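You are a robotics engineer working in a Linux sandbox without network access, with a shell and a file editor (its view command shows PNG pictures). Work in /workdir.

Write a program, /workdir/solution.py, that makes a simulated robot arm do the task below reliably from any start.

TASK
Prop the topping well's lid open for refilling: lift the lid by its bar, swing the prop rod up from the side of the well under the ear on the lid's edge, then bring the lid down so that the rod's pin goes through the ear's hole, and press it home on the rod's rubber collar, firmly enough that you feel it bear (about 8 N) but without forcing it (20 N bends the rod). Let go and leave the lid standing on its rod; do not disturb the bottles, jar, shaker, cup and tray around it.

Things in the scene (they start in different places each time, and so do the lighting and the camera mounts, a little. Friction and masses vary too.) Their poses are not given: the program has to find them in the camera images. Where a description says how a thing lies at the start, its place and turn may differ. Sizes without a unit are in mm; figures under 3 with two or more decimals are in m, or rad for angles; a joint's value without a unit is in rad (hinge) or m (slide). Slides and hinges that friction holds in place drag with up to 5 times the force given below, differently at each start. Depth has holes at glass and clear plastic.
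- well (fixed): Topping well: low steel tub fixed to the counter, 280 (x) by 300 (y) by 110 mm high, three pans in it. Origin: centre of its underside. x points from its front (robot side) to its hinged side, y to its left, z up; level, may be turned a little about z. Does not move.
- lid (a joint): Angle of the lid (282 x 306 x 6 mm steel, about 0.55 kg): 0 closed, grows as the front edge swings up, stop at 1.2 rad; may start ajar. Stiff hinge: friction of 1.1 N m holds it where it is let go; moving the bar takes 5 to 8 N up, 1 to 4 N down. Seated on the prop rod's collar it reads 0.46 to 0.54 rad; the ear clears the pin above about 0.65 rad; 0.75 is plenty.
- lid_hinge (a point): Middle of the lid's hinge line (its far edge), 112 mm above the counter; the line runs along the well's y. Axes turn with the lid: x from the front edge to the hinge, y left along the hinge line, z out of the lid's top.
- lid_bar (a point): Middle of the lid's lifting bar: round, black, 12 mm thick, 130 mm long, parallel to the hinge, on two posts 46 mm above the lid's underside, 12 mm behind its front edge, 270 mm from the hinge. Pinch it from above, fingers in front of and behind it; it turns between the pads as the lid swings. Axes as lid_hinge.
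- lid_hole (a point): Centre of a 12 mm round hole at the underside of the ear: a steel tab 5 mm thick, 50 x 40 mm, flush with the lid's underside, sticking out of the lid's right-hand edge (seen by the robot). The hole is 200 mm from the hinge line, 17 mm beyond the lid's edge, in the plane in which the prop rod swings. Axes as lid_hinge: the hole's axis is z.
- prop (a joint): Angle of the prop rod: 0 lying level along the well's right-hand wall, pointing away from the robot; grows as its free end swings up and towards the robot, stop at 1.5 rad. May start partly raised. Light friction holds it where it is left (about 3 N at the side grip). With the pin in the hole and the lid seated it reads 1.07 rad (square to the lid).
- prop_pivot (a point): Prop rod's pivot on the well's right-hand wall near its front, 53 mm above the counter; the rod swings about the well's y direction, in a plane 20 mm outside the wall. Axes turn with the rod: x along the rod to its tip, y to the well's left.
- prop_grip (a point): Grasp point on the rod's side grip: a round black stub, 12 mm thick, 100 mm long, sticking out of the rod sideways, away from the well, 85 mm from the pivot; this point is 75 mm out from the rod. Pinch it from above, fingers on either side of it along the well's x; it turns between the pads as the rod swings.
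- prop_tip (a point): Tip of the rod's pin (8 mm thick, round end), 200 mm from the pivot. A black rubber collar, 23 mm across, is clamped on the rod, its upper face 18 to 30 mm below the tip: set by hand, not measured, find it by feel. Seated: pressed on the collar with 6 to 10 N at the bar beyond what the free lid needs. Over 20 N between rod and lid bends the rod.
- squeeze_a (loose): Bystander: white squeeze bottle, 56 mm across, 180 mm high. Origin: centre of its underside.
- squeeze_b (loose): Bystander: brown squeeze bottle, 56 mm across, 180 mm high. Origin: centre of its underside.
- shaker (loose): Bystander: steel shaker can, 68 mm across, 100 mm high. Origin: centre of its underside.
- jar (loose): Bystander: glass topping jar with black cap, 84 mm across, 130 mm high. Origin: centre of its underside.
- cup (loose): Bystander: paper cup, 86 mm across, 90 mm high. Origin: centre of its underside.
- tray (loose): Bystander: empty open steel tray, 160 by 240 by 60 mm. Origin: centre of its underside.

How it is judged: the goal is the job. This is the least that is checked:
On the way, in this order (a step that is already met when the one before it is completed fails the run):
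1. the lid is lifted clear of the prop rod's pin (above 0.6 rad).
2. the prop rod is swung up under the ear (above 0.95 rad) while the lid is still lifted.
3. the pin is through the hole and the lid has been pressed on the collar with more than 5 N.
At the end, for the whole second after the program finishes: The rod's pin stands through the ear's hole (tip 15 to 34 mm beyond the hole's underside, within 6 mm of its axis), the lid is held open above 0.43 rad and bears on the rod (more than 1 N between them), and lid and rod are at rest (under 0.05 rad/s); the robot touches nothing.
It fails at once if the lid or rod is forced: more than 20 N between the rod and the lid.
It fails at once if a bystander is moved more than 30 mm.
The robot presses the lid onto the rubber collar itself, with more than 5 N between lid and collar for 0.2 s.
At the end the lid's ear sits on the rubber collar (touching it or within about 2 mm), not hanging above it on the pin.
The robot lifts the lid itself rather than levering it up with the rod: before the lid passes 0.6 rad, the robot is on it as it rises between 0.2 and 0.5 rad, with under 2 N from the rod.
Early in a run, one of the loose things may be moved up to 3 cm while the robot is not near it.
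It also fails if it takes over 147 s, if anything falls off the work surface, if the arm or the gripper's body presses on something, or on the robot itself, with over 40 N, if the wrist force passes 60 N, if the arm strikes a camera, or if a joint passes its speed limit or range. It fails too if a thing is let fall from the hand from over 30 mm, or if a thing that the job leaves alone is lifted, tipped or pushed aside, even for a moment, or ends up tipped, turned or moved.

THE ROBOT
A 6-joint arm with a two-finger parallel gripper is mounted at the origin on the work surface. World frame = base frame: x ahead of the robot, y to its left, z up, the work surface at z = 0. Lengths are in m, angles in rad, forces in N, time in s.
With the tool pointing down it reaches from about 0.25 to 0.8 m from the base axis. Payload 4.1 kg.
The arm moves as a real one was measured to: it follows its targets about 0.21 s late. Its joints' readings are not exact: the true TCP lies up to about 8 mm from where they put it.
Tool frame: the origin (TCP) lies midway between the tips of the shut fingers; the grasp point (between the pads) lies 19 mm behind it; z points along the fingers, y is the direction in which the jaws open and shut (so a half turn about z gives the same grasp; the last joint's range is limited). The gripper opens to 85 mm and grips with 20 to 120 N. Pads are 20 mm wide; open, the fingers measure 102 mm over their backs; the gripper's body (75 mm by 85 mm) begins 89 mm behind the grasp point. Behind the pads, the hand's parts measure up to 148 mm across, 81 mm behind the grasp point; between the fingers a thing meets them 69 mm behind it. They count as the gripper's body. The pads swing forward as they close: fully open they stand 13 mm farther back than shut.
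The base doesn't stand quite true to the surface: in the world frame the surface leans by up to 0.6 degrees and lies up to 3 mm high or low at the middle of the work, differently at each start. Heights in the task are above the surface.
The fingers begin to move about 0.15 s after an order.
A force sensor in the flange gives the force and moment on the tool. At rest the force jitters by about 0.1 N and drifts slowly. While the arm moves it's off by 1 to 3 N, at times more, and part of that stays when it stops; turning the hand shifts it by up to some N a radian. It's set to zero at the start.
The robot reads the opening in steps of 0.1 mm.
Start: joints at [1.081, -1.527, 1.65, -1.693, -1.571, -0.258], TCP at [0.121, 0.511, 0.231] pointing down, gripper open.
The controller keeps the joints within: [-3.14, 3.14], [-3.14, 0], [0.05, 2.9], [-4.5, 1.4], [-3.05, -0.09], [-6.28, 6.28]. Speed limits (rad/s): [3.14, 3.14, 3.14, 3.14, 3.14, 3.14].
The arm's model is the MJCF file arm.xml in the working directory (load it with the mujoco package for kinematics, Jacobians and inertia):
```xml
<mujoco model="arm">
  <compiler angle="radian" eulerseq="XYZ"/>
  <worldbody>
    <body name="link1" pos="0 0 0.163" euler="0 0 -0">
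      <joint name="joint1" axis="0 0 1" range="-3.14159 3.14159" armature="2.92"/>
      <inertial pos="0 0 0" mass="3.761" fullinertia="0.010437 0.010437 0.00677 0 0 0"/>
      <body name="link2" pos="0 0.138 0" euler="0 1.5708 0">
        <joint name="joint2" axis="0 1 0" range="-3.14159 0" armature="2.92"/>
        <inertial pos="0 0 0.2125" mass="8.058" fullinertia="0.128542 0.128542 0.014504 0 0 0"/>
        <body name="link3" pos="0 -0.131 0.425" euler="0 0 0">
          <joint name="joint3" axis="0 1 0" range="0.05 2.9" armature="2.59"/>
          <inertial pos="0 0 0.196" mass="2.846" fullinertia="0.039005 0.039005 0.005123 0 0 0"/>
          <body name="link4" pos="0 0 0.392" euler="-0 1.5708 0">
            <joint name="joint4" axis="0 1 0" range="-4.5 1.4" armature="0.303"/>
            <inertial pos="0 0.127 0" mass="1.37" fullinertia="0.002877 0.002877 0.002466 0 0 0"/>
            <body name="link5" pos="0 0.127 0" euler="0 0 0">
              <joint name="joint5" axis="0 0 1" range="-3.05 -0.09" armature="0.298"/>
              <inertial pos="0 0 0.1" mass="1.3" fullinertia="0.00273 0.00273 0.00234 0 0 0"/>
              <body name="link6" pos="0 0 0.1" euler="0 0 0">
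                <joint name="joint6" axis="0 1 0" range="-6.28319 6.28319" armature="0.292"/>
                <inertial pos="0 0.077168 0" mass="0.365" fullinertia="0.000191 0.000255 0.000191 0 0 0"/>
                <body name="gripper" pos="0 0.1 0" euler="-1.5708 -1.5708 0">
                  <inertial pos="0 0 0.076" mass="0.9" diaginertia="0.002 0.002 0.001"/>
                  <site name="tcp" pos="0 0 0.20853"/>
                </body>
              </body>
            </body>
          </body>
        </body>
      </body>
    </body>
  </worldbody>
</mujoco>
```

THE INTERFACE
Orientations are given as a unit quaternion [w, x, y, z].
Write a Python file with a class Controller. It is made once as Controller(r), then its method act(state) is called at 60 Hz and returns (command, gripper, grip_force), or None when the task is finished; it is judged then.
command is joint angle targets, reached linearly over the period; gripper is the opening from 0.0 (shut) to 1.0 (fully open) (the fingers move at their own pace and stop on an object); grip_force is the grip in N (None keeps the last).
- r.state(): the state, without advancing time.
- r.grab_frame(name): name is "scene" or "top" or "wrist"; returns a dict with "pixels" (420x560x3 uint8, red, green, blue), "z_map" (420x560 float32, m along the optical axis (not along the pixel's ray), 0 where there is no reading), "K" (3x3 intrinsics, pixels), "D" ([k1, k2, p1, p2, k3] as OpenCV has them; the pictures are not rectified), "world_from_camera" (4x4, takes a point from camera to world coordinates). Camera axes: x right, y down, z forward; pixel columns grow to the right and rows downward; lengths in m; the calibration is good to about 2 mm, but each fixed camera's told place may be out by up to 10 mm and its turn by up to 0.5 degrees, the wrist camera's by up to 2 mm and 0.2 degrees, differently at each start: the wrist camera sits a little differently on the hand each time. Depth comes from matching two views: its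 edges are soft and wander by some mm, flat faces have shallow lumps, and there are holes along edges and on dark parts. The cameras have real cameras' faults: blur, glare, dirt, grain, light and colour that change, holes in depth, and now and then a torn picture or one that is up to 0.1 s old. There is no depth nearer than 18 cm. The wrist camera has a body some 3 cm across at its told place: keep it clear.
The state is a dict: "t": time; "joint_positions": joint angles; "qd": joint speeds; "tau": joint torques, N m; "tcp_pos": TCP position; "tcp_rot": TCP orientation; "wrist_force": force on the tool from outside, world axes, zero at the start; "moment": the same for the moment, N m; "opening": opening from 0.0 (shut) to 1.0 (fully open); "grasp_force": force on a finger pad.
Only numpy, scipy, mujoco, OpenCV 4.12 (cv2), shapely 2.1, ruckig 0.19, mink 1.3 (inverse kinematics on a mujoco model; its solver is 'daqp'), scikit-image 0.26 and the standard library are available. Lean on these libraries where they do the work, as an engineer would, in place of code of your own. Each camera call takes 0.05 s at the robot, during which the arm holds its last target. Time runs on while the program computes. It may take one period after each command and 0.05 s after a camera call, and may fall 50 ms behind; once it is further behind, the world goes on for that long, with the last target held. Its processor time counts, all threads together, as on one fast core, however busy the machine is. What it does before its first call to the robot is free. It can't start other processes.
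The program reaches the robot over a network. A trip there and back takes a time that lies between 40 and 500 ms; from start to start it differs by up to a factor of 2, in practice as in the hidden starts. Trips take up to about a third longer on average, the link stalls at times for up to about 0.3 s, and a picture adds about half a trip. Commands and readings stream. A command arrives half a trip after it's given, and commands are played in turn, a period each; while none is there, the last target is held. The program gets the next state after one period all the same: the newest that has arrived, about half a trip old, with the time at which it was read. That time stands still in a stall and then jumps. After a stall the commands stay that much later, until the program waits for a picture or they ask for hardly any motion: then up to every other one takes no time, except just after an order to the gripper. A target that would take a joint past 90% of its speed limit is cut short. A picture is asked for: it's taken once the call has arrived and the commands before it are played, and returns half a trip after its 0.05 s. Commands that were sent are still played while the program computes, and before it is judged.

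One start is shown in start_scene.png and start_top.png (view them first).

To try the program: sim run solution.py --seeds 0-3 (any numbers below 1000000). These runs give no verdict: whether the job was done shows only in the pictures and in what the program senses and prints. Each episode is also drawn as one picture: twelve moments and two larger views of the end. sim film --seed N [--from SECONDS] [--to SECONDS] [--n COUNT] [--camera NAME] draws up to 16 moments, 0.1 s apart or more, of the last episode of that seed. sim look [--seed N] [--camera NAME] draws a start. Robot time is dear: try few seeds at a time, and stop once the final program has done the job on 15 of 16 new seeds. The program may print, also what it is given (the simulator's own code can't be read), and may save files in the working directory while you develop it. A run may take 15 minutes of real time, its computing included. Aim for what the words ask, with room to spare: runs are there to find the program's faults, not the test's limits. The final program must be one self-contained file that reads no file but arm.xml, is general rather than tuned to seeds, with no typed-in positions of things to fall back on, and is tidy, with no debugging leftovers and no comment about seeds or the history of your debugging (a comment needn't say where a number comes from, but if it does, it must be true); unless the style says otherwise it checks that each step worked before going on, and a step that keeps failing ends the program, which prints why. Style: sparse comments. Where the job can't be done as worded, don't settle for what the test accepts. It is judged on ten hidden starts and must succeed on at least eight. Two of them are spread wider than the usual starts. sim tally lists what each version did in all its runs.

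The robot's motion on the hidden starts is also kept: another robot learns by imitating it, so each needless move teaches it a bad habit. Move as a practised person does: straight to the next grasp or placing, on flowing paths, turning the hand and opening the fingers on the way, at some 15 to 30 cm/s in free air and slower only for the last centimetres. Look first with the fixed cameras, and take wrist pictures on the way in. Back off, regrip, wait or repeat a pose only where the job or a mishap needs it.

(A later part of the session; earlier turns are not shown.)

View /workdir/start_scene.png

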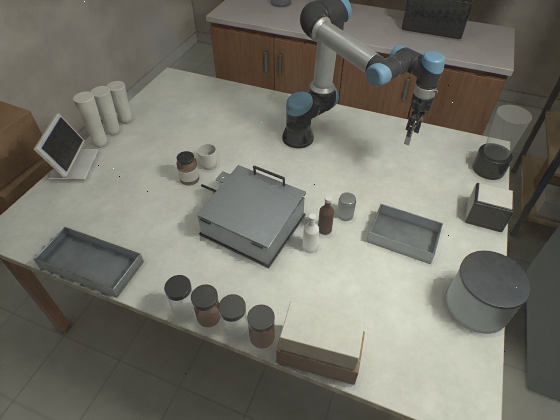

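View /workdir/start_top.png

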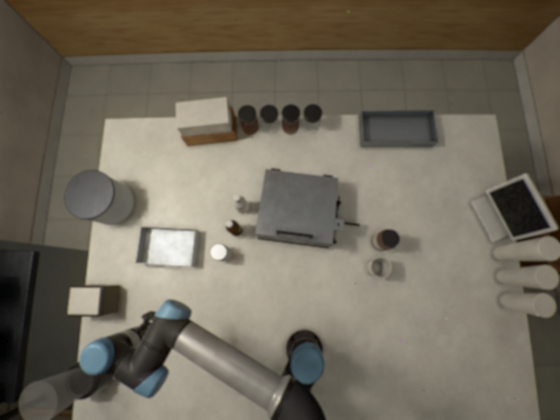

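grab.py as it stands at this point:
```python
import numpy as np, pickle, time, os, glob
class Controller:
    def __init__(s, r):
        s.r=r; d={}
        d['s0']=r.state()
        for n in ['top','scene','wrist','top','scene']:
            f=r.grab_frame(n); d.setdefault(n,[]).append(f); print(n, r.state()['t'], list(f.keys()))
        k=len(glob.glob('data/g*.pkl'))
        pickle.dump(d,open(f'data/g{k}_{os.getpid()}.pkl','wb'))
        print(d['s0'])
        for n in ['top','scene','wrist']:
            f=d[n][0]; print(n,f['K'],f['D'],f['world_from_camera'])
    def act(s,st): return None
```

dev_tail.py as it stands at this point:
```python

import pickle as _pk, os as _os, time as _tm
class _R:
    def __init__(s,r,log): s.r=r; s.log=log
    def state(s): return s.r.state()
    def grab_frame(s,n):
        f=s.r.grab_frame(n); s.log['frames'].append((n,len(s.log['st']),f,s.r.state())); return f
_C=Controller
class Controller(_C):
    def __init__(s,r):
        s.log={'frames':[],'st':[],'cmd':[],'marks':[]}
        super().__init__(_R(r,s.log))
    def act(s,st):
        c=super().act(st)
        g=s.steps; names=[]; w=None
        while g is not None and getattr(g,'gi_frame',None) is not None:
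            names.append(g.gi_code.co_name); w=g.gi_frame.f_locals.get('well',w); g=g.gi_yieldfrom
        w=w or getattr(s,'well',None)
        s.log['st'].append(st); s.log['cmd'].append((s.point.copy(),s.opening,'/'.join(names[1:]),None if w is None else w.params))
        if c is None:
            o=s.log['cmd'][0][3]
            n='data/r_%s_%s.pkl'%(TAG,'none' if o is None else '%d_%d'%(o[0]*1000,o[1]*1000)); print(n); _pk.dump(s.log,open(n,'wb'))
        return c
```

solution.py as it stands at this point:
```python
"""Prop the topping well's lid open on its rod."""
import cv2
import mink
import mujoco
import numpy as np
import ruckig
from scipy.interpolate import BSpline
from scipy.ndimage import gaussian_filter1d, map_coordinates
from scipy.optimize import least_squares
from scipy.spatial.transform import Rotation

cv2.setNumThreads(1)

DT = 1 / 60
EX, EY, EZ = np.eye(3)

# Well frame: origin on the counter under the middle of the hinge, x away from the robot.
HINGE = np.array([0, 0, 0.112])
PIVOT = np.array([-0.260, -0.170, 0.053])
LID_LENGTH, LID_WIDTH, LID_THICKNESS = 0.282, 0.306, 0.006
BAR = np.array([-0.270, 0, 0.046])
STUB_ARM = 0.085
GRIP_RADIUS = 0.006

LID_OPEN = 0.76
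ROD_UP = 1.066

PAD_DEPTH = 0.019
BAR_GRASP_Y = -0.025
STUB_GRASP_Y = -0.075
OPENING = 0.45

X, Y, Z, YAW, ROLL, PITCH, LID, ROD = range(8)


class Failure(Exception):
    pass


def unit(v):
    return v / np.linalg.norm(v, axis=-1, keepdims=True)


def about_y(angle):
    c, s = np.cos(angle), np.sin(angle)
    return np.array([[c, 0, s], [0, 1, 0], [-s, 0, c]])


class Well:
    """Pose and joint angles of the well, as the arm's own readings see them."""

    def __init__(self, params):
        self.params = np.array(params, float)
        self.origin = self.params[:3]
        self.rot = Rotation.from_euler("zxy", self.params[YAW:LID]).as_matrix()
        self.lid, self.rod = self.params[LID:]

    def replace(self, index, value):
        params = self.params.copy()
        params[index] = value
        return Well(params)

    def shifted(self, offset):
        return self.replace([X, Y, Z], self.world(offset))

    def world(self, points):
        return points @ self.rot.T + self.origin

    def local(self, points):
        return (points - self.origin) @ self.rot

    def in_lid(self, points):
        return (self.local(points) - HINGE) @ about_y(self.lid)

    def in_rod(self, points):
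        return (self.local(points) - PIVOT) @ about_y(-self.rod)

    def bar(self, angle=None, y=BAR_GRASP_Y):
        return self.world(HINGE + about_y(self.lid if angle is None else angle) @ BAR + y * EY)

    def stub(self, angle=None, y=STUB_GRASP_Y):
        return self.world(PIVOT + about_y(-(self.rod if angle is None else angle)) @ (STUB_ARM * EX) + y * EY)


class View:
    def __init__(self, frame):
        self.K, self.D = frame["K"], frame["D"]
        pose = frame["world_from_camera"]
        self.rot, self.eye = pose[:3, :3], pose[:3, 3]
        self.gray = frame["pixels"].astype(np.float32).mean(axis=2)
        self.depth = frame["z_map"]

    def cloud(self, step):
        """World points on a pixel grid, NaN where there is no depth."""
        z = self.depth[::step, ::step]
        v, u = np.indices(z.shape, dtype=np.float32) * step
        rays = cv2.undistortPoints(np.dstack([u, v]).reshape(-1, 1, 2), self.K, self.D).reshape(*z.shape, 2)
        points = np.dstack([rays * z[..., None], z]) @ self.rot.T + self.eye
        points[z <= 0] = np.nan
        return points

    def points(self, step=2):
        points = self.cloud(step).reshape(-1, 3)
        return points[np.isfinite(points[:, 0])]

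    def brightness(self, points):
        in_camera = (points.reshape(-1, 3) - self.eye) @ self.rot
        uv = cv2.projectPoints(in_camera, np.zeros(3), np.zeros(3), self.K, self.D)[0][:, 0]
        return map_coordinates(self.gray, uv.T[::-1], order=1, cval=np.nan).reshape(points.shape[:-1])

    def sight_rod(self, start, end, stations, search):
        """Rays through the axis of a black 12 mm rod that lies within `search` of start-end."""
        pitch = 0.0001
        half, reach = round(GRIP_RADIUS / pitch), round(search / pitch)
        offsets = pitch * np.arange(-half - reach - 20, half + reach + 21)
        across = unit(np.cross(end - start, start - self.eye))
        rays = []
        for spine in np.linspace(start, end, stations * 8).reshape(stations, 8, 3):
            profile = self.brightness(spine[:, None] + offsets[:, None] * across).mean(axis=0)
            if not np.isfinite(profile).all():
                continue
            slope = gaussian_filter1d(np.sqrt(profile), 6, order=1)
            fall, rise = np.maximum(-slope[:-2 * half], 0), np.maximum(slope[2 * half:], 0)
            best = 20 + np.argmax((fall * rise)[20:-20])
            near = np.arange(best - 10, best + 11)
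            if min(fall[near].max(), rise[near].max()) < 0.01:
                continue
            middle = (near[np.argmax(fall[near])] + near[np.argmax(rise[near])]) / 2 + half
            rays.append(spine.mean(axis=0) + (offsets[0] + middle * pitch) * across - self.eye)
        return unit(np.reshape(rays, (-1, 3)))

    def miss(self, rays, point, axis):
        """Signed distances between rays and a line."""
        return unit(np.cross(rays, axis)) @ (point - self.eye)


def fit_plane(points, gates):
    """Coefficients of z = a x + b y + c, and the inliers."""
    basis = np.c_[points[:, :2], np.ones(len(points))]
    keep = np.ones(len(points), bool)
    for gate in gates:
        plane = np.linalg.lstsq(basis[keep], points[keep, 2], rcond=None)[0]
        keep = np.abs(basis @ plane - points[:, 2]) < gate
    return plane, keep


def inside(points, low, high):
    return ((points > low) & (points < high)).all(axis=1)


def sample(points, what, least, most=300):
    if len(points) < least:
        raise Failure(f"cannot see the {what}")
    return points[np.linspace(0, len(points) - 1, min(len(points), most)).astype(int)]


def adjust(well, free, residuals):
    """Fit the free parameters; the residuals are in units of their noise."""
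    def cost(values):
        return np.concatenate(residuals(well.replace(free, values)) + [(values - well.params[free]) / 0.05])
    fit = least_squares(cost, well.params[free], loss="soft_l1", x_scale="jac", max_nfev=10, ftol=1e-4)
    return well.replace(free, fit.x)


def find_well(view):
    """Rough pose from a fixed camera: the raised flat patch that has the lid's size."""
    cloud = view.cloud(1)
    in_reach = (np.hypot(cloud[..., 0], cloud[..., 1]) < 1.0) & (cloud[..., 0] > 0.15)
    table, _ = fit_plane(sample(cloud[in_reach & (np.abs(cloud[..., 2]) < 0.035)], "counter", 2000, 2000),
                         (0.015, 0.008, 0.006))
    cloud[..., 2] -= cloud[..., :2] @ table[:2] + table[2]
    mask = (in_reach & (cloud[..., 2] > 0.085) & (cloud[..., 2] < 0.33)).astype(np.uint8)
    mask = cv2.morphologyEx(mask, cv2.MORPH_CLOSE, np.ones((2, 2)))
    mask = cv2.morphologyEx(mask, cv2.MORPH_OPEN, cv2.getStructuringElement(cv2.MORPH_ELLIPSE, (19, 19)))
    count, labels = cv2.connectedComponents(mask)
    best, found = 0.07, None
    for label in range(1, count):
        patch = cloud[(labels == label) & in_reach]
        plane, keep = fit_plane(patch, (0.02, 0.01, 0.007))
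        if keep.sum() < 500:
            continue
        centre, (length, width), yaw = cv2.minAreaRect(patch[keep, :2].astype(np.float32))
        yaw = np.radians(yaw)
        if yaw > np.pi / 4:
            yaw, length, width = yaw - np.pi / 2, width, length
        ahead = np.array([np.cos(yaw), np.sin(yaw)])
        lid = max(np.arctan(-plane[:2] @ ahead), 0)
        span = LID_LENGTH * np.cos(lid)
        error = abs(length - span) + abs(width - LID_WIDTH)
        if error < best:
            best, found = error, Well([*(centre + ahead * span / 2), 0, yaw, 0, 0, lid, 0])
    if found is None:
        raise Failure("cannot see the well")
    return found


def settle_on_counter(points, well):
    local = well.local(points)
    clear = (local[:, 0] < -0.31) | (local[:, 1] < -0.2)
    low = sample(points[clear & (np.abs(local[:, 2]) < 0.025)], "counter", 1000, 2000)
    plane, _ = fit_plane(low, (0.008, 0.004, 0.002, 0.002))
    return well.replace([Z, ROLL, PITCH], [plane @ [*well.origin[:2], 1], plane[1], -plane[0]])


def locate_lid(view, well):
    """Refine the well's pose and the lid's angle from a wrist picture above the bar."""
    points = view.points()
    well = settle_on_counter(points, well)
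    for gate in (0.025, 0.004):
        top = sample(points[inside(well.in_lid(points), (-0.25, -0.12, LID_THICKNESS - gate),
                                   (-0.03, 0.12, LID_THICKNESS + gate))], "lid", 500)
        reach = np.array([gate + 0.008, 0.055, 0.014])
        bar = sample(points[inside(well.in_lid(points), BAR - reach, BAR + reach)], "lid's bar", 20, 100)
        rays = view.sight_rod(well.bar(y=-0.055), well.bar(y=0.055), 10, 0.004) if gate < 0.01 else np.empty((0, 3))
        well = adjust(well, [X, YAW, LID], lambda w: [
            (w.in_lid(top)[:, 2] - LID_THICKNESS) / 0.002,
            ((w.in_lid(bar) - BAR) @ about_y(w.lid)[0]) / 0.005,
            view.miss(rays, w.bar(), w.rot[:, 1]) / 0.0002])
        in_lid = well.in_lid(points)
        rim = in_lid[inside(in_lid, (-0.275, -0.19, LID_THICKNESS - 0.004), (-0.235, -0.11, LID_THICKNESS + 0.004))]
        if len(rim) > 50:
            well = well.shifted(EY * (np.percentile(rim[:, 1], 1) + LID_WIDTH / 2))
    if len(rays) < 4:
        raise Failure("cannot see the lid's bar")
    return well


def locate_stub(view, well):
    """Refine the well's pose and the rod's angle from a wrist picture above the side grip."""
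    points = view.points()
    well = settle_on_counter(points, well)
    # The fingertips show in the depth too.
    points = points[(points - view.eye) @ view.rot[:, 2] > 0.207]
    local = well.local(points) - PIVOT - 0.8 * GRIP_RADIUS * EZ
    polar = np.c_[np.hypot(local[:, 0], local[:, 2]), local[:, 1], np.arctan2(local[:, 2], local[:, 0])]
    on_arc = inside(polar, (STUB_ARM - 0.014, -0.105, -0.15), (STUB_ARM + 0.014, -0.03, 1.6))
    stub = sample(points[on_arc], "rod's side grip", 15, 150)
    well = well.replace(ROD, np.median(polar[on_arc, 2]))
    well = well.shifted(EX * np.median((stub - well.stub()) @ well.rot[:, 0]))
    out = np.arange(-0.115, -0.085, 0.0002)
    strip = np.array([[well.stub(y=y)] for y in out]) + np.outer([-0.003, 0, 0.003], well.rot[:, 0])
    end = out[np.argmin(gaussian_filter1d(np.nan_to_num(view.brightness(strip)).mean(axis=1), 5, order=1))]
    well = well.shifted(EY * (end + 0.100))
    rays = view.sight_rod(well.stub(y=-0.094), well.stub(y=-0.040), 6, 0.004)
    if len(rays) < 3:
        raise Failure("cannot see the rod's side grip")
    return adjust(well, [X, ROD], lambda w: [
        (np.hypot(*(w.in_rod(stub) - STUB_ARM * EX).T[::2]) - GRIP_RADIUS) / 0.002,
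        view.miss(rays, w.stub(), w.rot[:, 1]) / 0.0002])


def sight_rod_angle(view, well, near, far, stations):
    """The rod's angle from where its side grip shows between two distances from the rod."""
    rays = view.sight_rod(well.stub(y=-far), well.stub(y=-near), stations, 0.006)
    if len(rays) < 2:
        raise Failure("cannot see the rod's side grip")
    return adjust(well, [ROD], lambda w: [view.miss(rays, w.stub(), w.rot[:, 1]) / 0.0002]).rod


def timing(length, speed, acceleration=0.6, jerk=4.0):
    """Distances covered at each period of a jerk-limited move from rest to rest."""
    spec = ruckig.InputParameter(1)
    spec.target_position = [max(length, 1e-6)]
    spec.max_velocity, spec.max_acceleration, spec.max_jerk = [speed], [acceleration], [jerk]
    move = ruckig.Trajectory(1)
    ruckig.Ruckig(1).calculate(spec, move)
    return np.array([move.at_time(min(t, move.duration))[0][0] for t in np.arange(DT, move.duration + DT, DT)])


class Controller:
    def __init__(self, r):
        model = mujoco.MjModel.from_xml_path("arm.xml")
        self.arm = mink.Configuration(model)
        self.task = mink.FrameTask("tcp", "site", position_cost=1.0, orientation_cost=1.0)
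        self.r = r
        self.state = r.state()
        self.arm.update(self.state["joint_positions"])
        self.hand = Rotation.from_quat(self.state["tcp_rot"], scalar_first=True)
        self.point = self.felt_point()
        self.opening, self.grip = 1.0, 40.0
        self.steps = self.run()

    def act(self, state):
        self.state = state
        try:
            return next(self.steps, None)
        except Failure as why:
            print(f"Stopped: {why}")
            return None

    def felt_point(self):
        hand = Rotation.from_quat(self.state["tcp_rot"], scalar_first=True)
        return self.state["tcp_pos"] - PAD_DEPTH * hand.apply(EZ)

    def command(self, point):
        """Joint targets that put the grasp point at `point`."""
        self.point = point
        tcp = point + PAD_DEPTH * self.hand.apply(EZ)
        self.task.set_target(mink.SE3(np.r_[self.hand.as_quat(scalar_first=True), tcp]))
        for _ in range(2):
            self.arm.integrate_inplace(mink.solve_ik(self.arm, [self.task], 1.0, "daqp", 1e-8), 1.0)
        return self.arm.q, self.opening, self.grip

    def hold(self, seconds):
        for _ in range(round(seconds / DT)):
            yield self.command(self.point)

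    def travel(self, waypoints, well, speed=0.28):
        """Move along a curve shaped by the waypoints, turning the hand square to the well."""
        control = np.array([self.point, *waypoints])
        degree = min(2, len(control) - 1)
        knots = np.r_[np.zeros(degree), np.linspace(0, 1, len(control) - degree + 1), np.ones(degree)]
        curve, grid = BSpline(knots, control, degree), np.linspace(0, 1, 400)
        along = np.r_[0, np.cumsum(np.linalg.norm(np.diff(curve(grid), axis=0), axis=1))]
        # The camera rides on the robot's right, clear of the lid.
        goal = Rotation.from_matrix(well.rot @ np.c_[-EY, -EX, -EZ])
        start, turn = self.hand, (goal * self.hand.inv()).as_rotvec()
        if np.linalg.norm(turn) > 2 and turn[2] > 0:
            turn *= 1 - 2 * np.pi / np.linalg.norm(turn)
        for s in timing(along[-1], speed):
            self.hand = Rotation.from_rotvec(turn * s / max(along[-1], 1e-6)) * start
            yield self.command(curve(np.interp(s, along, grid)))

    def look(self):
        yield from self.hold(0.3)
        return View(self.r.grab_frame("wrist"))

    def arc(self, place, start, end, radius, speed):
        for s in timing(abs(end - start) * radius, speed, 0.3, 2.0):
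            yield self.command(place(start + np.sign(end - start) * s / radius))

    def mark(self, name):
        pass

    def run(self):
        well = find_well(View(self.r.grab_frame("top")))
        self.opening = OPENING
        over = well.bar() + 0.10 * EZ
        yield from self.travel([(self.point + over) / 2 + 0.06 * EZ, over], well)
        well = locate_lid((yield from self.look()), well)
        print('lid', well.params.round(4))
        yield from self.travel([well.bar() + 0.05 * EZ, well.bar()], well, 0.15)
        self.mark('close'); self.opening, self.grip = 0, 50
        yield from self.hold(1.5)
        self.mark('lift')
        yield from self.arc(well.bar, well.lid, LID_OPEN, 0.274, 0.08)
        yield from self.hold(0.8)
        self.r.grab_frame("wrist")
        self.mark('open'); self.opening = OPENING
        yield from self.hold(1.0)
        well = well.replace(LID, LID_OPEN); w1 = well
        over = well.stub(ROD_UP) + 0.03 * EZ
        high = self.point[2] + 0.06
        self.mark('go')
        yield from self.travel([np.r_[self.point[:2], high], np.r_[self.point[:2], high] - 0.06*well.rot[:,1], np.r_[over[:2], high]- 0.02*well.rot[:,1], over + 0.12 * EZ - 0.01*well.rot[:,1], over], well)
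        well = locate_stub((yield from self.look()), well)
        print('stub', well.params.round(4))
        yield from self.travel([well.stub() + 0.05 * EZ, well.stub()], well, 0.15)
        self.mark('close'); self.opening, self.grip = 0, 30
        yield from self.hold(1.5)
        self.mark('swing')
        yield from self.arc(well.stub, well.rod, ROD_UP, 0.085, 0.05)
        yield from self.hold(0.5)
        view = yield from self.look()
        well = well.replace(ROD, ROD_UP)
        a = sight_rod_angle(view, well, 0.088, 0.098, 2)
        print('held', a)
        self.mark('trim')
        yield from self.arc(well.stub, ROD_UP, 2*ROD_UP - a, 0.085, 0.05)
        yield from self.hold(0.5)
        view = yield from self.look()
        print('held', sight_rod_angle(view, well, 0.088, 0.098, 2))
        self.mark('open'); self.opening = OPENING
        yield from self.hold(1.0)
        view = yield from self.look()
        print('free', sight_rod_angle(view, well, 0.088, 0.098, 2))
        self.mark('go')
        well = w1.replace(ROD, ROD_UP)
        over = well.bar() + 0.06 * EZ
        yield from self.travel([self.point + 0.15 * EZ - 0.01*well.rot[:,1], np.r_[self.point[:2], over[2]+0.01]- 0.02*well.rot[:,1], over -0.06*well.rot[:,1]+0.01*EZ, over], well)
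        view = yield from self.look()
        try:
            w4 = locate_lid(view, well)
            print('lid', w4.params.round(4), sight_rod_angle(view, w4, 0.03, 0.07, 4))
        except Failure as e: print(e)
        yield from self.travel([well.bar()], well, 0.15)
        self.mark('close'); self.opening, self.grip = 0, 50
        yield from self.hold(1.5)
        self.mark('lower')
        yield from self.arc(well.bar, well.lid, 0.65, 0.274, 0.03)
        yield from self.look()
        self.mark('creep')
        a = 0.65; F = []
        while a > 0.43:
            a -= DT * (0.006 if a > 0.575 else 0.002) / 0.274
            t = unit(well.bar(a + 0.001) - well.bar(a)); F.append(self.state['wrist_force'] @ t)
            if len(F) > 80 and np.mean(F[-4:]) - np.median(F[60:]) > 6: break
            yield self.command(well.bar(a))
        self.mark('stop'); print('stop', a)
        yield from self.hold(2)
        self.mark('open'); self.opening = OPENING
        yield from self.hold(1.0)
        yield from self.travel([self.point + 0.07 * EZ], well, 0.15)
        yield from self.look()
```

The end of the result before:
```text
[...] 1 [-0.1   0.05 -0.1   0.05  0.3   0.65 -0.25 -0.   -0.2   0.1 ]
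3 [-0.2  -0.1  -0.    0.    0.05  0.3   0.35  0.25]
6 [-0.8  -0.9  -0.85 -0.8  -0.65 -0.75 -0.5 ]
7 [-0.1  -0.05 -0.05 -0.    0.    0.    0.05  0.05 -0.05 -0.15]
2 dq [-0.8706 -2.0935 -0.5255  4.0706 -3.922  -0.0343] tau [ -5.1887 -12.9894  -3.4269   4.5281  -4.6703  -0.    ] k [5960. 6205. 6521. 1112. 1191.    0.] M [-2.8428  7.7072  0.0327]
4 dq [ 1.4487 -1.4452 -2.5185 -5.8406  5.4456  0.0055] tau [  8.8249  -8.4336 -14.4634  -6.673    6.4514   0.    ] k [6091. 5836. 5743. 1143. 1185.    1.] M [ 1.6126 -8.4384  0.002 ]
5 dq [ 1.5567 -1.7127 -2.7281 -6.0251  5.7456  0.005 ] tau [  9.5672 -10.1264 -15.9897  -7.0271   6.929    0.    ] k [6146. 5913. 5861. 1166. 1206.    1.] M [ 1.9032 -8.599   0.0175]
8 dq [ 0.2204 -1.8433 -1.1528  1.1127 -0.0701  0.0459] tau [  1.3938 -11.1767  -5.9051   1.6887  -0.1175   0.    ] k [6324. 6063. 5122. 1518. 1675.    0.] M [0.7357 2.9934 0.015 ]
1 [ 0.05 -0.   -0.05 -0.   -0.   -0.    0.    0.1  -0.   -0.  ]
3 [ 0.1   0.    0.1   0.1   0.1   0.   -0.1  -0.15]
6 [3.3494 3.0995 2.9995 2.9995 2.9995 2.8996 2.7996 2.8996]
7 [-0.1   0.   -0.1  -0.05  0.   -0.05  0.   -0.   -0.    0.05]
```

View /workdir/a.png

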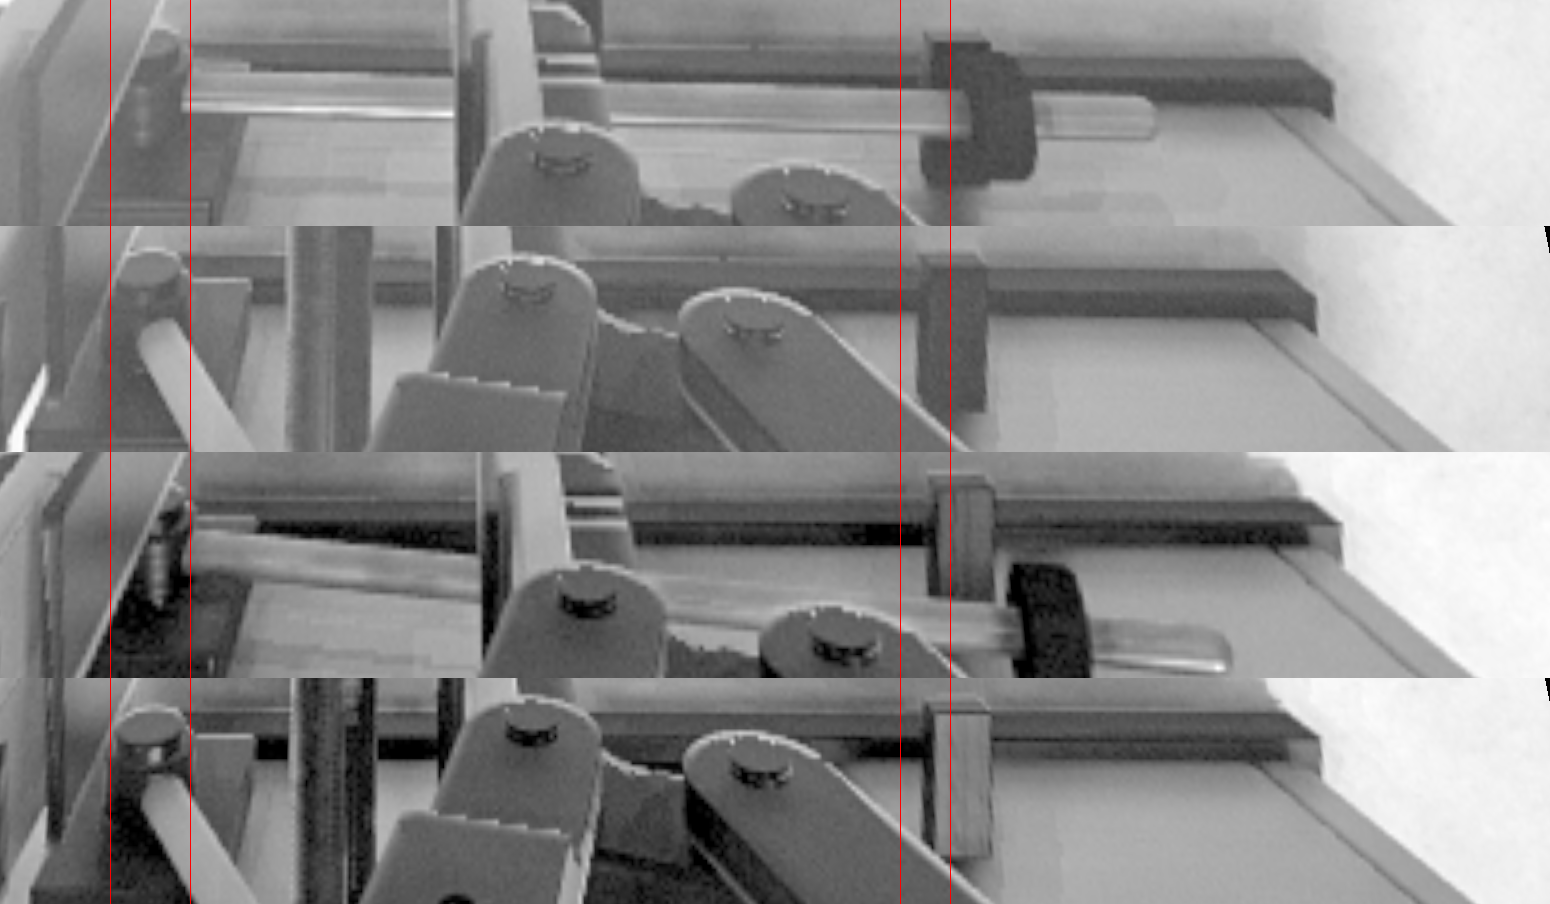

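```bash
cd /workdir; cp solution.py sol_a.py; cat > solution.py <<'E'
"""Prop the topping well's lid open: lift the lid, swing the rod up, press the lid onto the rod's collar."""
import cv2
import mink
import mujoco
import numpy as np
import ruckig
from scipy.interpolate import BSpline
from scipy.ndimage import gaussian_filter1d, map_coordinates
from scipy.optimize import least_squares
from scipy.spatial.transform import Rotation

cv2.setNumThreads(1)

DT = 1 / 60
EX, EY, EZ = np.eye(3)
TRIES = 3

# Well frame: origin on the counter under the middle of the hinge, x away from the robot.
HINGE = np.array([0, 0, 0.112])
PIVOT = np.array([-0.260, -0.170, 0.053])
LID_LENGTH, LID_WIDTH, LID_THICKNESS = 0.282, 0.306, 0.006
BAR = np.array([-0.270, 0, 0.046])
HOLE = np.array([-0.200, -0.170, 0])
STUB_ARM, STUB_LENGTH = 0.085, 0.100
HANDLE_RADIUS = 0.006
COLLAR_RANGE = (0.170, 0.182)

LID_OPEN = 0.75
LID_CLEAR = 0.68
PIN_ENTRY = 0.635
LID_SEATED = (0.435, 0.565)
ROD_UP = 1.067
PRESS_FORCE = 8.0

PAD_DEPTH = 0.019
BAR_GRASP_Y = -0.025
STUB_GRASP_Y = -0.075
OPENING = 0.5
JOINT_STIFFNESS = np.array([6000, 6000, 6000, 1200, 1200, 1200])
COLLAR_COMPLIANCE = 0.06e-3

X, Y, Z, YAW, ROLL, PITCH, LID, ROD = range(8)


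class Failure(Exception):
    """The job cannot go on."""


class Mishap(Exception):
    """A step went wrong but can be tried again."""


class Unseen(Failure):
    def __init__(self, what):
        super().__init__(f"cannot make out the {what}")


def unit(v):
    return v / np.linalg.norm(v, axis=-1, keepdims=True)


def about_y(angle):
    c, s = np.cos(angle), np.sin(angle)
    return np.array([[c, 0, s], [0, 1, 0], [-s, 0, c]])


class Well:
    """Pose and joint angles of the well, in the frame of the arm's readings."""

    def __init__(self, params):
        self.params = np.array(params, float)
        self.origin = self.params[:3]
        self.rot = Rotation.from_euler("zxy", self.params[YAW:LID]).as_matrix()
        self.ahead, self.left, self.up = self.rot.T
        self.lid, self.rod = self.params[LID:]

    def replace(self, index, value):
        params = self.params.copy()
        params[index] = value
        return Well(params)

    def shifted(self, offset):
        return self.replace([X, Y, Z], self.world(offset))

    def world(self, points):
        return points @ self.rot.T + self.origin

    def local(self, points):
        return (points - self.origin) @ self.rot

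    def in_lid(self, points):
        return (self.local(points) - HINGE) @ about_y(self.lid)

    def in_rod(self, points):
        return (self.local(points) - PIVOT) @ about_y(-self.rod)

    def on_rod(self, points):
        return self.world(PIVOT + points @ about_y(self.rod))

    def bar(self, y=BAR_GRASP_Y):
        return self.world(HINGE + about_y(self.lid) @ BAR + y * EY)

    def stub(self, y=STUB_GRASP_Y):
        return self.on_rod(STUB_ARM * EX + y * EY)


class View:
    def __init__(self, frame):
        self.K, self.D = frame["K"], frame["D"]
        pose = frame["world_from_camera"]
        self.rot, self.eye = pose[:3, :3], pose[:3, 3]
        self.gray = frame["pixels"].astype(np.float32).mean(axis=2)
        self.depth = frame["z_map"]

    def cloud(self, step):
        """World points on a pixel grid, NaN where there is no depth."""
        z = self.depth[::step, ::step]
        v, u = np.indices(z.shape, dtype=np.float32) * step
        rays = cv2.undistortPoints(np.dstack([u, v]).reshape(-1, 1, 2), self.K, self.D).reshape(*z.shape, 2)
        points = np.dstack([rays * z[..., None], z]) @ self.rot.T + self.eye
        points[z <= 0] = np.nan
        return points

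    def points(self, step=2):
        points = self.cloud(step).reshape(-1, 3)
        return points[np.isfinite(points[:, 0])]

    def brightness(self, points):
        in_camera = (points.reshape(-1, 3) - self.eye) @ self.rot
        uv = cv2.projectPoints(in_camera, np.zeros(3), np.zeros(3), self.K, self.D)[0][:, 0]
        return map_coordinates(self.gray, uv.T[::-1], order=1, cval=np.nan).reshape(points.shape[:-1])

    def sight_handle(self, start, end, stations, search):
        """Rays through the axis of a black handle that lies within `search` of the line start-end."""
        pitch = 0.0001
        half, reach = round(HANDLE_RADIUS / pitch), round(search / pitch)
        offsets = pitch * np.arange(-half - reach - 20, half + reach + 21)
        across = unit(np.cross(end - start, start - self.eye))
        rays = []
        for spine in np.linspace(start, end, stations * 8).reshape(stations, 8, 3):
            profile = self.brightness(spine[:, None] + offsets[:, None] * across).mean(axis=0)
            if not np.isfinite(profile).all():
                continue
            slope = gaussian_filter1d(np.sqrt(profile), 6, order=1)
            fall, rise = np.maximum(-slope[:-2 * half], 0), np.maximum(slope[2 * half:], 0)
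            near = 20 + np.argmax((fall * rise)[20:-20]) + np.arange(-10, 11)
            if min(fall[near].max(), rise[near].max()) < 0.01:
                continue
            middle = (near[np.argmax(fall[near])] + near[np.argmax(rise[near])]) / 2 + half
            rays.append(spine.mean(axis=0) + (offsets[0] + middle * pitch) * across - self.eye)
        return unit(np.reshape(rays, (-1, 3)))

    def miss(self, rays, point, axis):
        """Signed distances between rays and a line."""
        return unit(np.cross(rays, axis)) @ (point - self.eye)


def fit_plane(points, gates):
    """Coefficients of z = a x + b y + c, and the inliers."""
    basis = np.c_[points[:, :2], np.ones(len(points))]
    keep = np.ones(len(points), bool)
    for gate in gates:
        plane = np.linalg.lstsq(basis[keep], points[keep, 2], rcond=None)[0]
        keep = np.abs(basis @ plane - points[:, 2]) < gate
    return plane, keep


def inside(points, low, high):
    return ((points > low) & (points < high)).all(axis=1)


def sample(points, what, least, most):
    if len(points) < least:
        raise Unseen(what)
    return points[np.linspace(0, len(points) - 1, min(len(points), most)).astype(int)]


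def adjust(well, free, residuals):
    """Fit the free parameters; the residuals are in units of their noise."""
    def cost(values):
        return np.concatenate(residuals(well.replace(free, values)) + [(values - well.params[free]) / 0.05])

    fit = least_squares(cost, well.params[free], loss="soft_l1", x_scale="jac", max_nfev=15, ftol=1e-4)
    return well.replace(free, fit.x)


def find_well(view):
    """Rough pose from a fixed camera: the raised flat patch that has the lid's size."""
    cloud = view.cloud(1)
    in_reach = (np.hypot(cloud[..., 0], cloud[..., 1]) < 1.05) & (cloud[..., 0] > 0.15)
    low = sample(cloud[in_reach & (np.abs(cloud[..., 2]) < 0.035)], "counter", 2000, 2000)
    counter, _ = fit_plane(low, (0.015, 0.008, 0.006))
    cloud[..., 2] -= cloud[..., :2] @ counter[:2] + counter[2]
    mask = (in_reach & (cloud[..., 2] > 0.085) & (cloud[..., 2] < 0.33)).astype(np.uint8)
    mask = cv2.morphologyEx(mask, cv2.MORPH_CLOSE, np.ones((3, 3)))
    mask = cv2.morphologyEx(mask, cv2.MORPH_OPEN, cv2.getStructuringElement(cv2.MORPH_ELLIPSE, (19, 19)))
    count, labels = cv2.connectedComponents(mask)
    best, found = 0.07, None
    for label in range(1, count):
        patch = cloud[(labels == label) & in_reach]
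        plane, keep = fit_plane(patch, (0.02, 0.01, 0.007))
        if keep.sum() < 500:
            continue
        centre, (length, width), yaw = cv2.minAreaRect(patch[keep, :2].astype(np.float32))
        yaw = np.radians(yaw)
        if yaw > np.pi / 4:
            yaw, length, width = yaw - np.pi / 2, width, length
        ahead = np.array([np.cos(yaw), np.sin(yaw)])
        lid = max(np.arctan(-plane[:2] @ ahead), 0)
        span = LID_LENGTH * np.cos(lid)
        error = abs(length - span) + abs(width - LID_WIDTH)
        if error < best:
            best, found = error, Well([*(centre + ahead * span / 2), 0, yaw, 0, 0, lid, 0])
    if found is None:
        raise Unseen("well")
    return found


def settle_on_counter(points, well):
    local = well.local(points)
    clear = (local[:, 0] < -0.31) | (local[:, 0] > 0.03) | (local[:, 1] < -0.2)
    low = sample(points[clear & (np.abs(local[:, 2]) < 0.025)], "counter", 1000, 2000)
    plane, _ = fit_plane(low, (0.008, 0.004, 0.002, 0.002))
    return well.replace([Z, ROLL, PITCH], [plane @ [*well.origin[:2], 1], plane[1], -plane[0]])


def locate_lid(view, well):
    """Refine the well's pose and the lid's angle from a wrist picture above the bar."""
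    points = view.points()
    well = settle_on_counter(points, well)
    points = points[(points - view.eye) @ view.rot[:, 2] > 0.205]  # drop the fingertips
    rays = np.empty((0, 3))
    for gate in (0.025, 0.004):
        in_lid = well.in_lid(points) - LID_THICKNESS * EZ
        top = sample(points[inside(in_lid, (-0.25, -0.12, -gate), (-0.03, 0.12, gate))], "lid", 500, 300)
        well = adjust(well, [LID], lambda w: [(w.in_lid(top)[:, 2] - LID_THICKNESS) / 0.002])
        reach = np.array([gate + 0.008, 0.055, 0.012 + gate / 2])
        bar = sample(points[inside(well.in_lid(points), BAR - reach, BAR + reach)], "lid's bar", 15, 100)
        if gate < 0.01:
            rays = view.sight_handle(well.bar(-0.052), well.bar(0.035), 9, 0.004)
        well = adjust(well, [X, YAW, LID], lambda w: [
            (w.in_lid(top)[:, 2] - LID_THICKNESS) / 0.002,
            (bar - w.bar()) @ w.ahead / 0.005,
            view.miss(rays, w.bar(), w.left) / 0.0002])
        in_lid = well.in_lid(points) - LID_THICKNESS * EZ
        rim = in_lid[inside(in_lid, (-0.275, -0.19, -0.004), (-0.235, -0.11, 0.004))]
        if len(rim) > 50:
            well = well.shifted(EY * (np.percentile(rim[:, 1], 1) + LID_WIDTH / 2))
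    agreed = np.abs(view.miss(rays, well.bar(), well.left)) < 0.001
    if agreed.sum() < 4 or abs(np.median((bar - well.bar()) @ well.ahead)) > 0.003:
        raise Unseen("lid's bar")
    return well


def locate_stub(view, well):
    """Refine the well's pose and the rod's angle from a wrist picture above the side grip."""
    points = view.points()
    well = settle_on_counter(points, well)
    points = points[(points - view.eye) @ view.rot[:, 2] > 0.205]
    local = well.local(points) - PIVOT - 0.8 * HANDLE_RADIUS * EZ
    polar = np.c_[np.hypot(local[:, 0], local[:, 2]), local[:, 1], np.arctan2(local[:, 2], local[:, 0])]
    on_arc = inside(polar, (STUB_ARM - 0.016, -0.105, -0.15), (STUB_ARM + 0.016, -0.03, 1.6))
    well = well.replace(ROD, np.median(sample(polar[on_arc, 2], "rod's side grip", 15, 300)))
    stub = sample(points[on_arc & (np.abs(polar[:, 2] - well.rod) < 0.12)], "rod's side grip", 15, 150)
    well = well.shifted(EX * np.median((stub - well.stub()) @ well.ahead))

    beyond = np.arange(-0.014, 0.014, 0.0002)
    strip = well.stub(-STUB_LENGTH) - beyond[:, None, None] * well.left + np.outer([-0.003, 0, 0.003], well.ahead)
    slope = gaussian_filter1d(np.nan_to_num(view.brightness(strip)).mean(axis=1), 5, order=1)
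    well = well.shifted(-EY * beyond[np.argmax(slope)])

    rays = view.sight_handle(well.stub(-0.097), well.stub(-0.070), 4, 0.004)
    well = adjust(well, [X, ROD], lambda w: [
        (np.hypot(*(w.in_rod(stub) - STUB_ARM * EX).T[::2]) - HANDLE_RADIUS) / 0.003,
        view.miss(rays, w.stub(), w.left) / 0.0001])
    agreed = np.abs(view.miss(rays, well.stub(), well.left)) < 0.0005
    if agreed.sum() < 3 or abs(np.median((stub - well.stub()) @ well.ahead)) > 0.0025:
        raise Unseen("rod's side grip")
    return well


def sight_rod(view, well, span, stations, search):
    """The rod's angle, from where a span of its side grip shows in the picture."""
    rays = view.sight_handle(well.stub(span[0]), well.stub(span[1]), stations, search)
    well = adjust(well, [ROD], lambda w: [view.miss(rays, w.stub(), w.left) / 0.0002])
    if np.sum(np.abs(view.miss(rays, well.stub(), well.left)) < 0.0007) < 2:
        raise Unseen("rod's side grip")
    return well.rod


def locate_lid_and_rod(view, well):
    well = locate_lid(view, well)
    return well.replace(ROD, sight_rod(view, well, (-0.075, -0.030), 5, 0.010))


def expected_seat(view, well):
    """Lid angle at which the ear should meet the collar; the highest possible if the collar is unclear."""
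    along = np.arange(COLLAR_RANGE[0] - 0.006, COLLAR_RANGE[1] + 0.006, 0.0002)
    skin = np.array([[0, -0.0065, 0.0095], [0, -0.0075, 0.0087], [0, -0.0085, 0.0078]])
    profile = view.brightness(well.on_rod(along[:, None, None] * EX + skin)).mean(axis=1)
    face = COLLAR_RANGE[1]
    if np.isfinite(profile).all():
        edge = 20 + np.argmax(gaussian_filter1d(profile, 5, order=1)[20:-20])
        if profile[edge + 10:].min() > 1.25 * profile[edge - 20:edge - 8].max():
            face = along[edge]
    angles = np.linspace(0.4, 0.6, 21)
    return np.interp(face, [np.linalg.norm(HINGE + about_y(a) @ HOLE - PIVOT) for a in angles], angles)


def timing(length, speed, acceleration, entry=0.0, leave=0.0):
    """Distance covered after each period of a jerk-limited move."""
    spec = ruckig.InputParameter(1)
    spec.target_position = [max(length, 1e-6)]
    spec.current_velocity, spec.target_velocity = [entry], [leave]
    spec.max_velocity, spec.max_acceleration, spec.max_jerk = [speed], [acceleration], [7 * acceleration]
    move = ruckig.Trajectory(1)
    ruckig.Ruckig(1).calculate(spec, move)
    return [move.at_time(t)[0][0] for t in np.linspace(0, move.duration, int(move.duration / DT) + 2)[1:]]


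class Arc:
    """Path of the grasp point while it holds a handle that swings about the well's y."""

    def __init__(self, well, centre, arm, sense, start):
        self.well, self.centre, self.arm, self.sense, self.start = well, centre, arm, sense, start
        self.radius = np.linalg.norm(arm)
        self.target = self.felt = start
        self.give = np.zeros(2)

    @classmethod
    def of_lid(cls, well):
        return cls(well, HINGE + BAR_GRASP_Y * EY, BAR, 1, well.lid)

    @classmethod
    def of_rod(cls, well):
        return cls(well, PIVOT + STUB_GRASP_Y * EY, STUB_ARM * EX, -1, well.rod)

    def point(self, angle):
        # A rising handle rolls along the pads towards the fingertips.
        rolled = HANDLE_RADIUS * max(angle - self.start, 0)
        return self.well.world(self.centre + about_y(self.sense * angle) @ self.arm + rolled * EZ)

    def axes(self, angle):
        """Rows: the way the angle grows, outward from the hinge, along the hinge."""
        outward = about_y(self.sense * angle) @ self.arm / self.radius
        return np.array([self.sense * np.cross(EY, outward), outward, EY]) @ self.well.rot.T

    def track(self, point):
        for _ in range(2):
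            self.felt += self.axes(self.felt)[0] @ (point - self.point(self.felt)) / self.radius


class Controller:
    def __init__(self, r):
        self.arm = mink.Configuration(mujoco.MjModel.from_xml_path("arm.xml"))
        self.task = mink.FrameTask("tcp", "site", position_cost=1.0, orientation_cost=1.0)
        self.r = r
        self.state = r.state()
        self.arm.update(self.state["joint_positions"])
        self.hand = Rotation.from_quat(self.state["tcp_rot"], scalar_first=True)
        self.point = self.felt_point()
        self.opening, self.grip = OPENING, 40.0
        self.tare = np.zeros(3)
        self.camera_error = None
        self.well = None
        self.steps = self.run()

    def act(self, state):
        self.state = state
        try:
            return next(self.steps, None)
        except Failure as why:
            print(f"Stopped: {why}")
            return None

    # Sensing

    def felt_point(self):
        hand = Rotation.from_quat(self.state["tcp_rot"], scalar_first=True)
        return self.state["tcp_pos"] - PAD_DEPTH * hand.apply(EZ)

    def force(self):
        return self.state["wrist_force"] - self.tare

    def holding(self):
        return 0.05 < self.state["opening"] < 0.2 and self.state["grasp_force"] > 5

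    def compliance(self):
        """How far the joint servos let the grasp point yield, in m per N."""
        jacobian = np.zeros((3, 6))
        mujoco.mj_jac(self.arm.model, self.arm.data, jacobian, None, self.point, self.arm.model.body("gripper").id)
        return jacobian / JOINT_STIFFNESS @ jacobian.T

    def survey(self):
        for camera in ("top", "scene", "top", "scene"):
            try:
                return find_well(View(self.r.grab_frame(camera)))
            except Unseen as why:
                failure = why
        raise failure

    def fingertip_offset(self, view):
        """How far off centre the wrist camera sees the jaws, which is its mounting error across them."""
        tips = self.hand.inv().apply(view.points(1) - self.point)
        tips = tips[inside(tips, (-0.02, -0.04, -0.01), (0.02, 0.04, PAD_DEPTH + 0.005)), 1]
        sides = tips[tips < 0], tips[tips > 0]
        if min(map(len, sides)) < 20:
            return 0.0
        return np.clip(np.mean([np.median(side) for side in sides]), -0.003, 0.003)

    def look(self, read):
        yield from self.hold(0.3)
        for _ in range(TRIES + 1):
            view = View(self.r.grab_frame("wrist"))
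            self.state = self.r.state()
            if self.camera_error is None:
                self.camera_error = self.fingertip_offset(view)
            view.eye = view.eye - self.camera_error * self.hand.apply(EY)
            try:
                return read(view)
            except Unseen as why:
                failure = why
        raise failure

    # Motion

    def command(self, point):
        """Joint targets that put the grasp point at `point`."""
        self.point = point
        tcp = point + PAD_DEPTH * self.hand.apply(EZ)
        self.task.set_target(mink.SE3(np.r_[self.hand.as_quat(scalar_first=True), tcp]))
        for _ in range(2):
            self.arm.integrate_inplace(mink.solve_ik(self.arm, [self.task], 1.0, "daqp", 1e-8), 1.0)
        return self.arm.q, self.opening, self.grip

    def hold(self, seconds):
        for _ in range(round(seconds / DT)):
            yield self.command(self.point)

    def travel(self, waypoints, speed=0.28):
        """Move along a curve shaped by the waypoints, turning the hand square to the well."""
        control = np.array([self.point, *waypoints])
        degree = min(2, len(control) - 1)
        knots = np.r_[np.zeros(degree), np.linspace(0, 1, len(control) - degree + 1), np.ones(degree)]
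        curve, grid = BSpline(knots, control, degree), np.linspace(0, 1, 400)
        along = np.r_[0, np.cumsum(np.linalg.norm(np.diff(curve(grid), axis=0), axis=1))]
        # The camera rides on the robot's right, where it stays clear of the lid.
        goal = Rotation.from_matrix(-np.c_[self.well.left, self.well.ahead, self.well.up])
        start, turn = self.hand, (goal * self.hand.inv()).as_rotvec()
        if turn[2] > 2:
            turn *= 1 - 2 * np.pi / np.linalg.norm(turn)
        for s in timing(along[-1], speed, 0.6):
            self.hand = Rotation.from_rotvec(turn * s / max(along[-1], 1e-6)) * start
            yield self.command(curve(np.interp(s, along, grid)))

    def follow(self, arc, angle, relieve=True):
        """One period on an arc, giving way wherever the handle pulls the hand off it."""
        if not self.holding():
            raise Mishap("the handle slipped out of the fingers")
        if np.linalg.norm(self.force()) > 48:
            raise Mishap("the handle is stuck")
        felt = self.felt_point()
        arc.track(felt)
        if relieve:
            axes = arc.axes(arc.felt)
            drive = axes[0] * (axes[0] @ self.force())
            slack = axes[1:] @ (felt - arc.point(arc.felt) - self.compliance() @ drive)
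            arc.give += (np.clip(slack, -0.008, 0.008) - arc.give) * DT / 0.2
        arc.target = angle
        return self.command(arc.point(angle) + arc.give @ arc.axes(angle)[1:])

    def swing(self, arc, end, speed, entry=0.0, leave=0.0, relieve=True):
        start = arc.target
        for s in timing(abs(end - start) * arc.radius, speed, 0.3, entry, leave):
            yield self.follow(arc, start + np.sign(end - start) * s / arc.radius, relieve)

    def grasp(self, handle, grip, what):
        self.tare = self.state["wrist_force"]
        yield from self.travel([handle + 0.045 * self.well.up, handle], 0.16)
        self.opening, self.grip = 0.0, grip
        for _ in range(round(2.5 / DT)):
            if self.holding():
                return
            yield self.command(self.point)
        raise Mishap(f"the fingers did not close on the {what}")

    def release(self):
        self.opening = OPENING
        yield from self.hold(0.25)

    # The job

    def lift_lid(self, arc):
        yield from self.swing(arc, LID_OPEN, 0.12)
        for _ in range(round(2 / DT)):
            if arc.felt > LID_CLEAR:
                self.well = self.well.replace(LID, LID_OPEN)
                yield from self.release()
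                return
            yield self.follow(arc, LID_OPEN)
        raise Mishap("the lid did not come up")

    def raise_rod(self, again):
        """From the lid's bar round its corner to the side grip; leaves the pin under the hole."""
        # Looking from close to where the swing ends makes the arm's reading errors cancel.
        lookout = self.well.replace(ROD, ROD_UP).stub() + (0.06 if again else 0.03) * EZ
        top = max(self.point[2], self.well.bar()[2] + 0.05)
        corner = np.r_[lookout[:2], top] - 0.01 * self.well.left
        yield from self.travel([np.r_[self.point[:2], top], corner, lookout])
        near = yield from self.look(lambda view: locate_stub(view, self.well))
        self.well = self.well.replace(ROD, near.rod)
        yield from self.grasp(near.stub(), 35.0, "rod's side grip")
        arc = Arc.of_rod(near)
        yield from self.swing(arc, ROD_UP - 0.03, 0.07)

        def held_angle(view):
            arc.track(self.felt_point())
            expected = near.replace(ROD, arc.felt)
            angle = sight_rod(view, expected, (-0.098, -0.089), 3, 0.004)
            if abs(angle - arc.felt) > 0.045:
                raise Unseen("side grip between the fingers")
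            return angle

        for _ in range(TRIES + 2):
            error = ROD_UP - (yield from self.look(held_angle))
            sprung = self.compliance() @ self.force()
            yield from self.swing(arc, arc.target + error, 0.03, relieve=False)
            if abs(error) < 0.008 or (error > 0 and not again):
                break
        # Unload the arm, or it would flick the rod as the fingers open.
        for point in np.linspace(self.point, self.point + sprung, 10):
            yield self.command(point)
        yield from self.hold(0.1)
        yield from self.release()
        self.well = self.well.replace(ROD, ROD_UP)

    def return_to_bar(self):
        lookout = self.well.bar(-0.045) + 0.06 * EZ
        corner = np.r_[self.point[:2], lookout[2] + 0.015] - 0.015 * self.well.left
        yield from self.travel([corner - 0.12 * EZ, corner, lookout])

    def press_home(self, arc):
        """Feel for the collar and bear on it. The target never leads the felt pose by more than
        the travel that would give the wanted force, so the link's delay cannot cause an overshoot."""
        angles, pushes = [], []
        pressed, bearing = 0.0, 0
        for _ in range(round(40 / DT)):
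            upward, compliance = arc.axes(arc.felt)[0], self.compliance()
            angles.append(arc.felt)
            pushes.append(upward @ self.force())
            behind = (np.array(angles) - arc.felt) * arc.radius
            free = np.array(pushes)[(behind > 0.001) & (behind < 0.005)]
            pressed = np.median(pushes[-7:]) - np.median(free if len(free) else pushes[0])
            bearing = bearing + 1 if pressed > PRESS_FORCE - 1.2 else 0
            if bearing * DT > 0.3:
                return
            if arc.felt < LID_SEATED[0]:
                break
            lead = upward @ compliance @ self.force()
            lead += (PRESS_FORCE - pressed) * (upward @ compliance @ upward + COLLAR_COMPLIANCE)
            speed = ((arc.target - arc.felt) * arc.radius + lead) / 0.06
            speed = np.clip(speed, -0.003 if pressed > PRESS_FORCE + 1 else 0, 0.003)
            yield self.follow(arc, arc.target - speed * DT / arc.radius)
        raise Mishap("the lid came down without meeting the collar")

    def lower_lid(self, seat):
        yield from self.grasp(self.well.bar(), 50.0, "lid's bar")
        arc = Arc.of_lid(self.well)
        if abs(self.well.rod - ROD_UP) < 0.02:
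            yield from self.swing(arc, PIN_ENTRY, 0.06, leave=0.018)
            yield from self.swing(arc, seat + 0.022, 0.018, entry=0.018)
        else:
            yield from self.swing(arc, PIN_ENTRY, 0.06)
        yield from self.press_home(arc)
        self.well = self.well.replace(LID, arc.felt)
        print("press", arc.felt, seat)
        if arc.felt > LID_SEATED[1]:
            yield from self.lift_lid(arc)
            raise Mishap("the pin missed the hole")
        yield from self.release()

    def run(self):
        self.well = self.survey()
        lookout = self.well.bar() + 0.10 * EZ - 0.005 * self.well.ahead
        yield from self.travel([(self.point + lookout) / 2 + 0.04 * EZ, lookout])
        first_view, first = yield from self.look(lambda view: (view, locate_lid(view, self.well)))
        self.well = first
        print("lid", first.params.round(4), self.camera_error)
        yield from self.grasp(self.well.bar(), 50.0, "lid's bar")
        yield from self.lift_lid(Arc.of_lid(self.well))
        yield from self.raise_rod(False)
        print("seat", expected_seat(first_view, first.replace(ROD, self.rod0)))
        yield from self.return_to_bar()
        self.well = yield from self.look(lambda view: locate_lid_and_rod(view, self.well))
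        print("check", self.well.params.round(4))
        yield from self.lower_lid(0.53)
        yield from self.travel([self.point + 0.07 * self.well.up], 0.16)
        self.well = yield from self.look(lambda view: locate_lid_and_rod(view, self.well))
        print("final", self.well.params.round(4))
E
sed -i 's/        self.well = self.well.replace(ROD, near.rod)/&; self.rod0 = near.rod; print("stub", near.params.round(4))/; s/            sprung = self.compliance() @ self.force()/&; print("trim", error, ROD_UP-error-arc.felt, sprung.round(4))/' solution.py
python - <<'E'
from solution import *
import pickle,glob,time
np.set_printoptions(precision=4,suppress=True,linewidth=150)
for p in sorted(glob.glob('data/g*.pkl')):
    d=pickle.load(open(p,'rb'))
    for n in ('top','scene'):
        try: print(n,find_well(View(d[n][0])).params)
        except Failure as e: print(n,e)
for p in sorted(glob.glob('data/r_a*.pkl')):
    fr=[f[2] for f in pickle.load(open(p,'rb'))['frames']]; w=find_well(View(fr[0]))
    t=time.time();w=locate_lid(View(fr[1]),w); print(w.params,time.time()-t)
    t=time.time();w2=locate_stub(View(fr[3]),w); print(w2.params,time.time()-t)
    print('seat',expected_seat(View(fr[1]),w.replace(ROD,w2.rod)))
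    print([sight_rod(View(fr[k]),w2.replace(ROD,1.04),(-.098,-.089),3,.004) for k in (4,5,6)])
    print(locate_lid_and_rod(View(fr[7]),w.replace([LID,ROD],[.75,1.067])).params)
    print(locate_lid_and_rod(View(fr[9]),w.replace([LID,ROD],[.5,1.067])).params)
E
sed -i "s/w=g.gi_frame.f_locals.get('well',w); //; s/names=\[\]; w=None/names=[]; w=s.well/" dev_tail.py; sed -i '1i import numpy; numpy.set_printoptions(precision=4,suppress=True,linewidth=150)' dev_tail.py
```

```text
top [0.7141 0.0151 0.     0.0398 0.     0.     0.0099 0.    ]
scene [0.719  0.0282 0.     0.0587 0.     0.     0.0045 0.    ]
top [ 0.7107 -0.0816  0.     -0.1987  0.      0.      0.0113  0.    ]
scene [ 0.7037 -0.0778  0.     -0.2118  0.      0.      0.0086  0.    ]
top [0.6838 0.2287 0.     0.2176 0.     0.     0.0189 0.    ]
scene [0.7004 0.2166 0.     0.2239 0.     0.     0.0214 0.    ]
top [ 0.7217 -0.0464  0.     -0.2344  0.      0.      0.0673  0.    ]
scene [ 0.7077 -0.0409  0.     -0.2419  0.      0.      0.0668  0.    ]
top [ 0.7192  0.125   0.     -0.2121  0.      0.      0.0393  0.    ]
scene [ 0.7176  0.1198  0.     -0.2134  0.      0.      0.0408  0.    ]
top [ 0.7006  0.0282  0.     -0.11    0.      0.      0.0902  0.    ]
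scene [ 0.7036  0.0205  0.     -0.0963  0.      0.      0.074   0.    ]
[ 0.707  -0.0805  0.0057 -0.2086  0.0013 -0.0092  0.0106  0.    ] 0.042205095291137695
[ 0.7067 -0.0828  0.0031 -0.2086 -0.0016 -0.0067  0.0106  0.0224] 0.02227616310119629
seat 0.48885949608400325
[np.float64(1.020791296765142), np.float64(1.0659246672784988), np.float64(1.0561276791996617)]
[ 0.7079 -0.0793  0.0052 -0.1941  0.0014 -0.0098  0.7391  1.0565]
[ 0.7082 -0.0778  0.0055 -0.1955  0.0014 -0.0095  0.4788  1.0548]
[ 0.7151  0.029   0.0084  0.0531 -0.0006 -0.0214  0.0022  0.    ] 0.04087471961975098
[ 0.7106  0.0261  0.0054  0.0531 -0.0045 -0.019   0.0022  0.1757] 0.02243638038635254
seat 0.4878593870238368
[np.float64(1.0214609106890382), np.float64(1.0626902293455571), np.float64(1.0554655921137719)]
[ 0.7158  0.0268  0.0075  0.0519 -0.001  -0.0216  0.7431  1.0469]
[ 0.7156  0.0285  0.008   0.0528 -0.0008 -0.0213  0.4894  1.0585]
```

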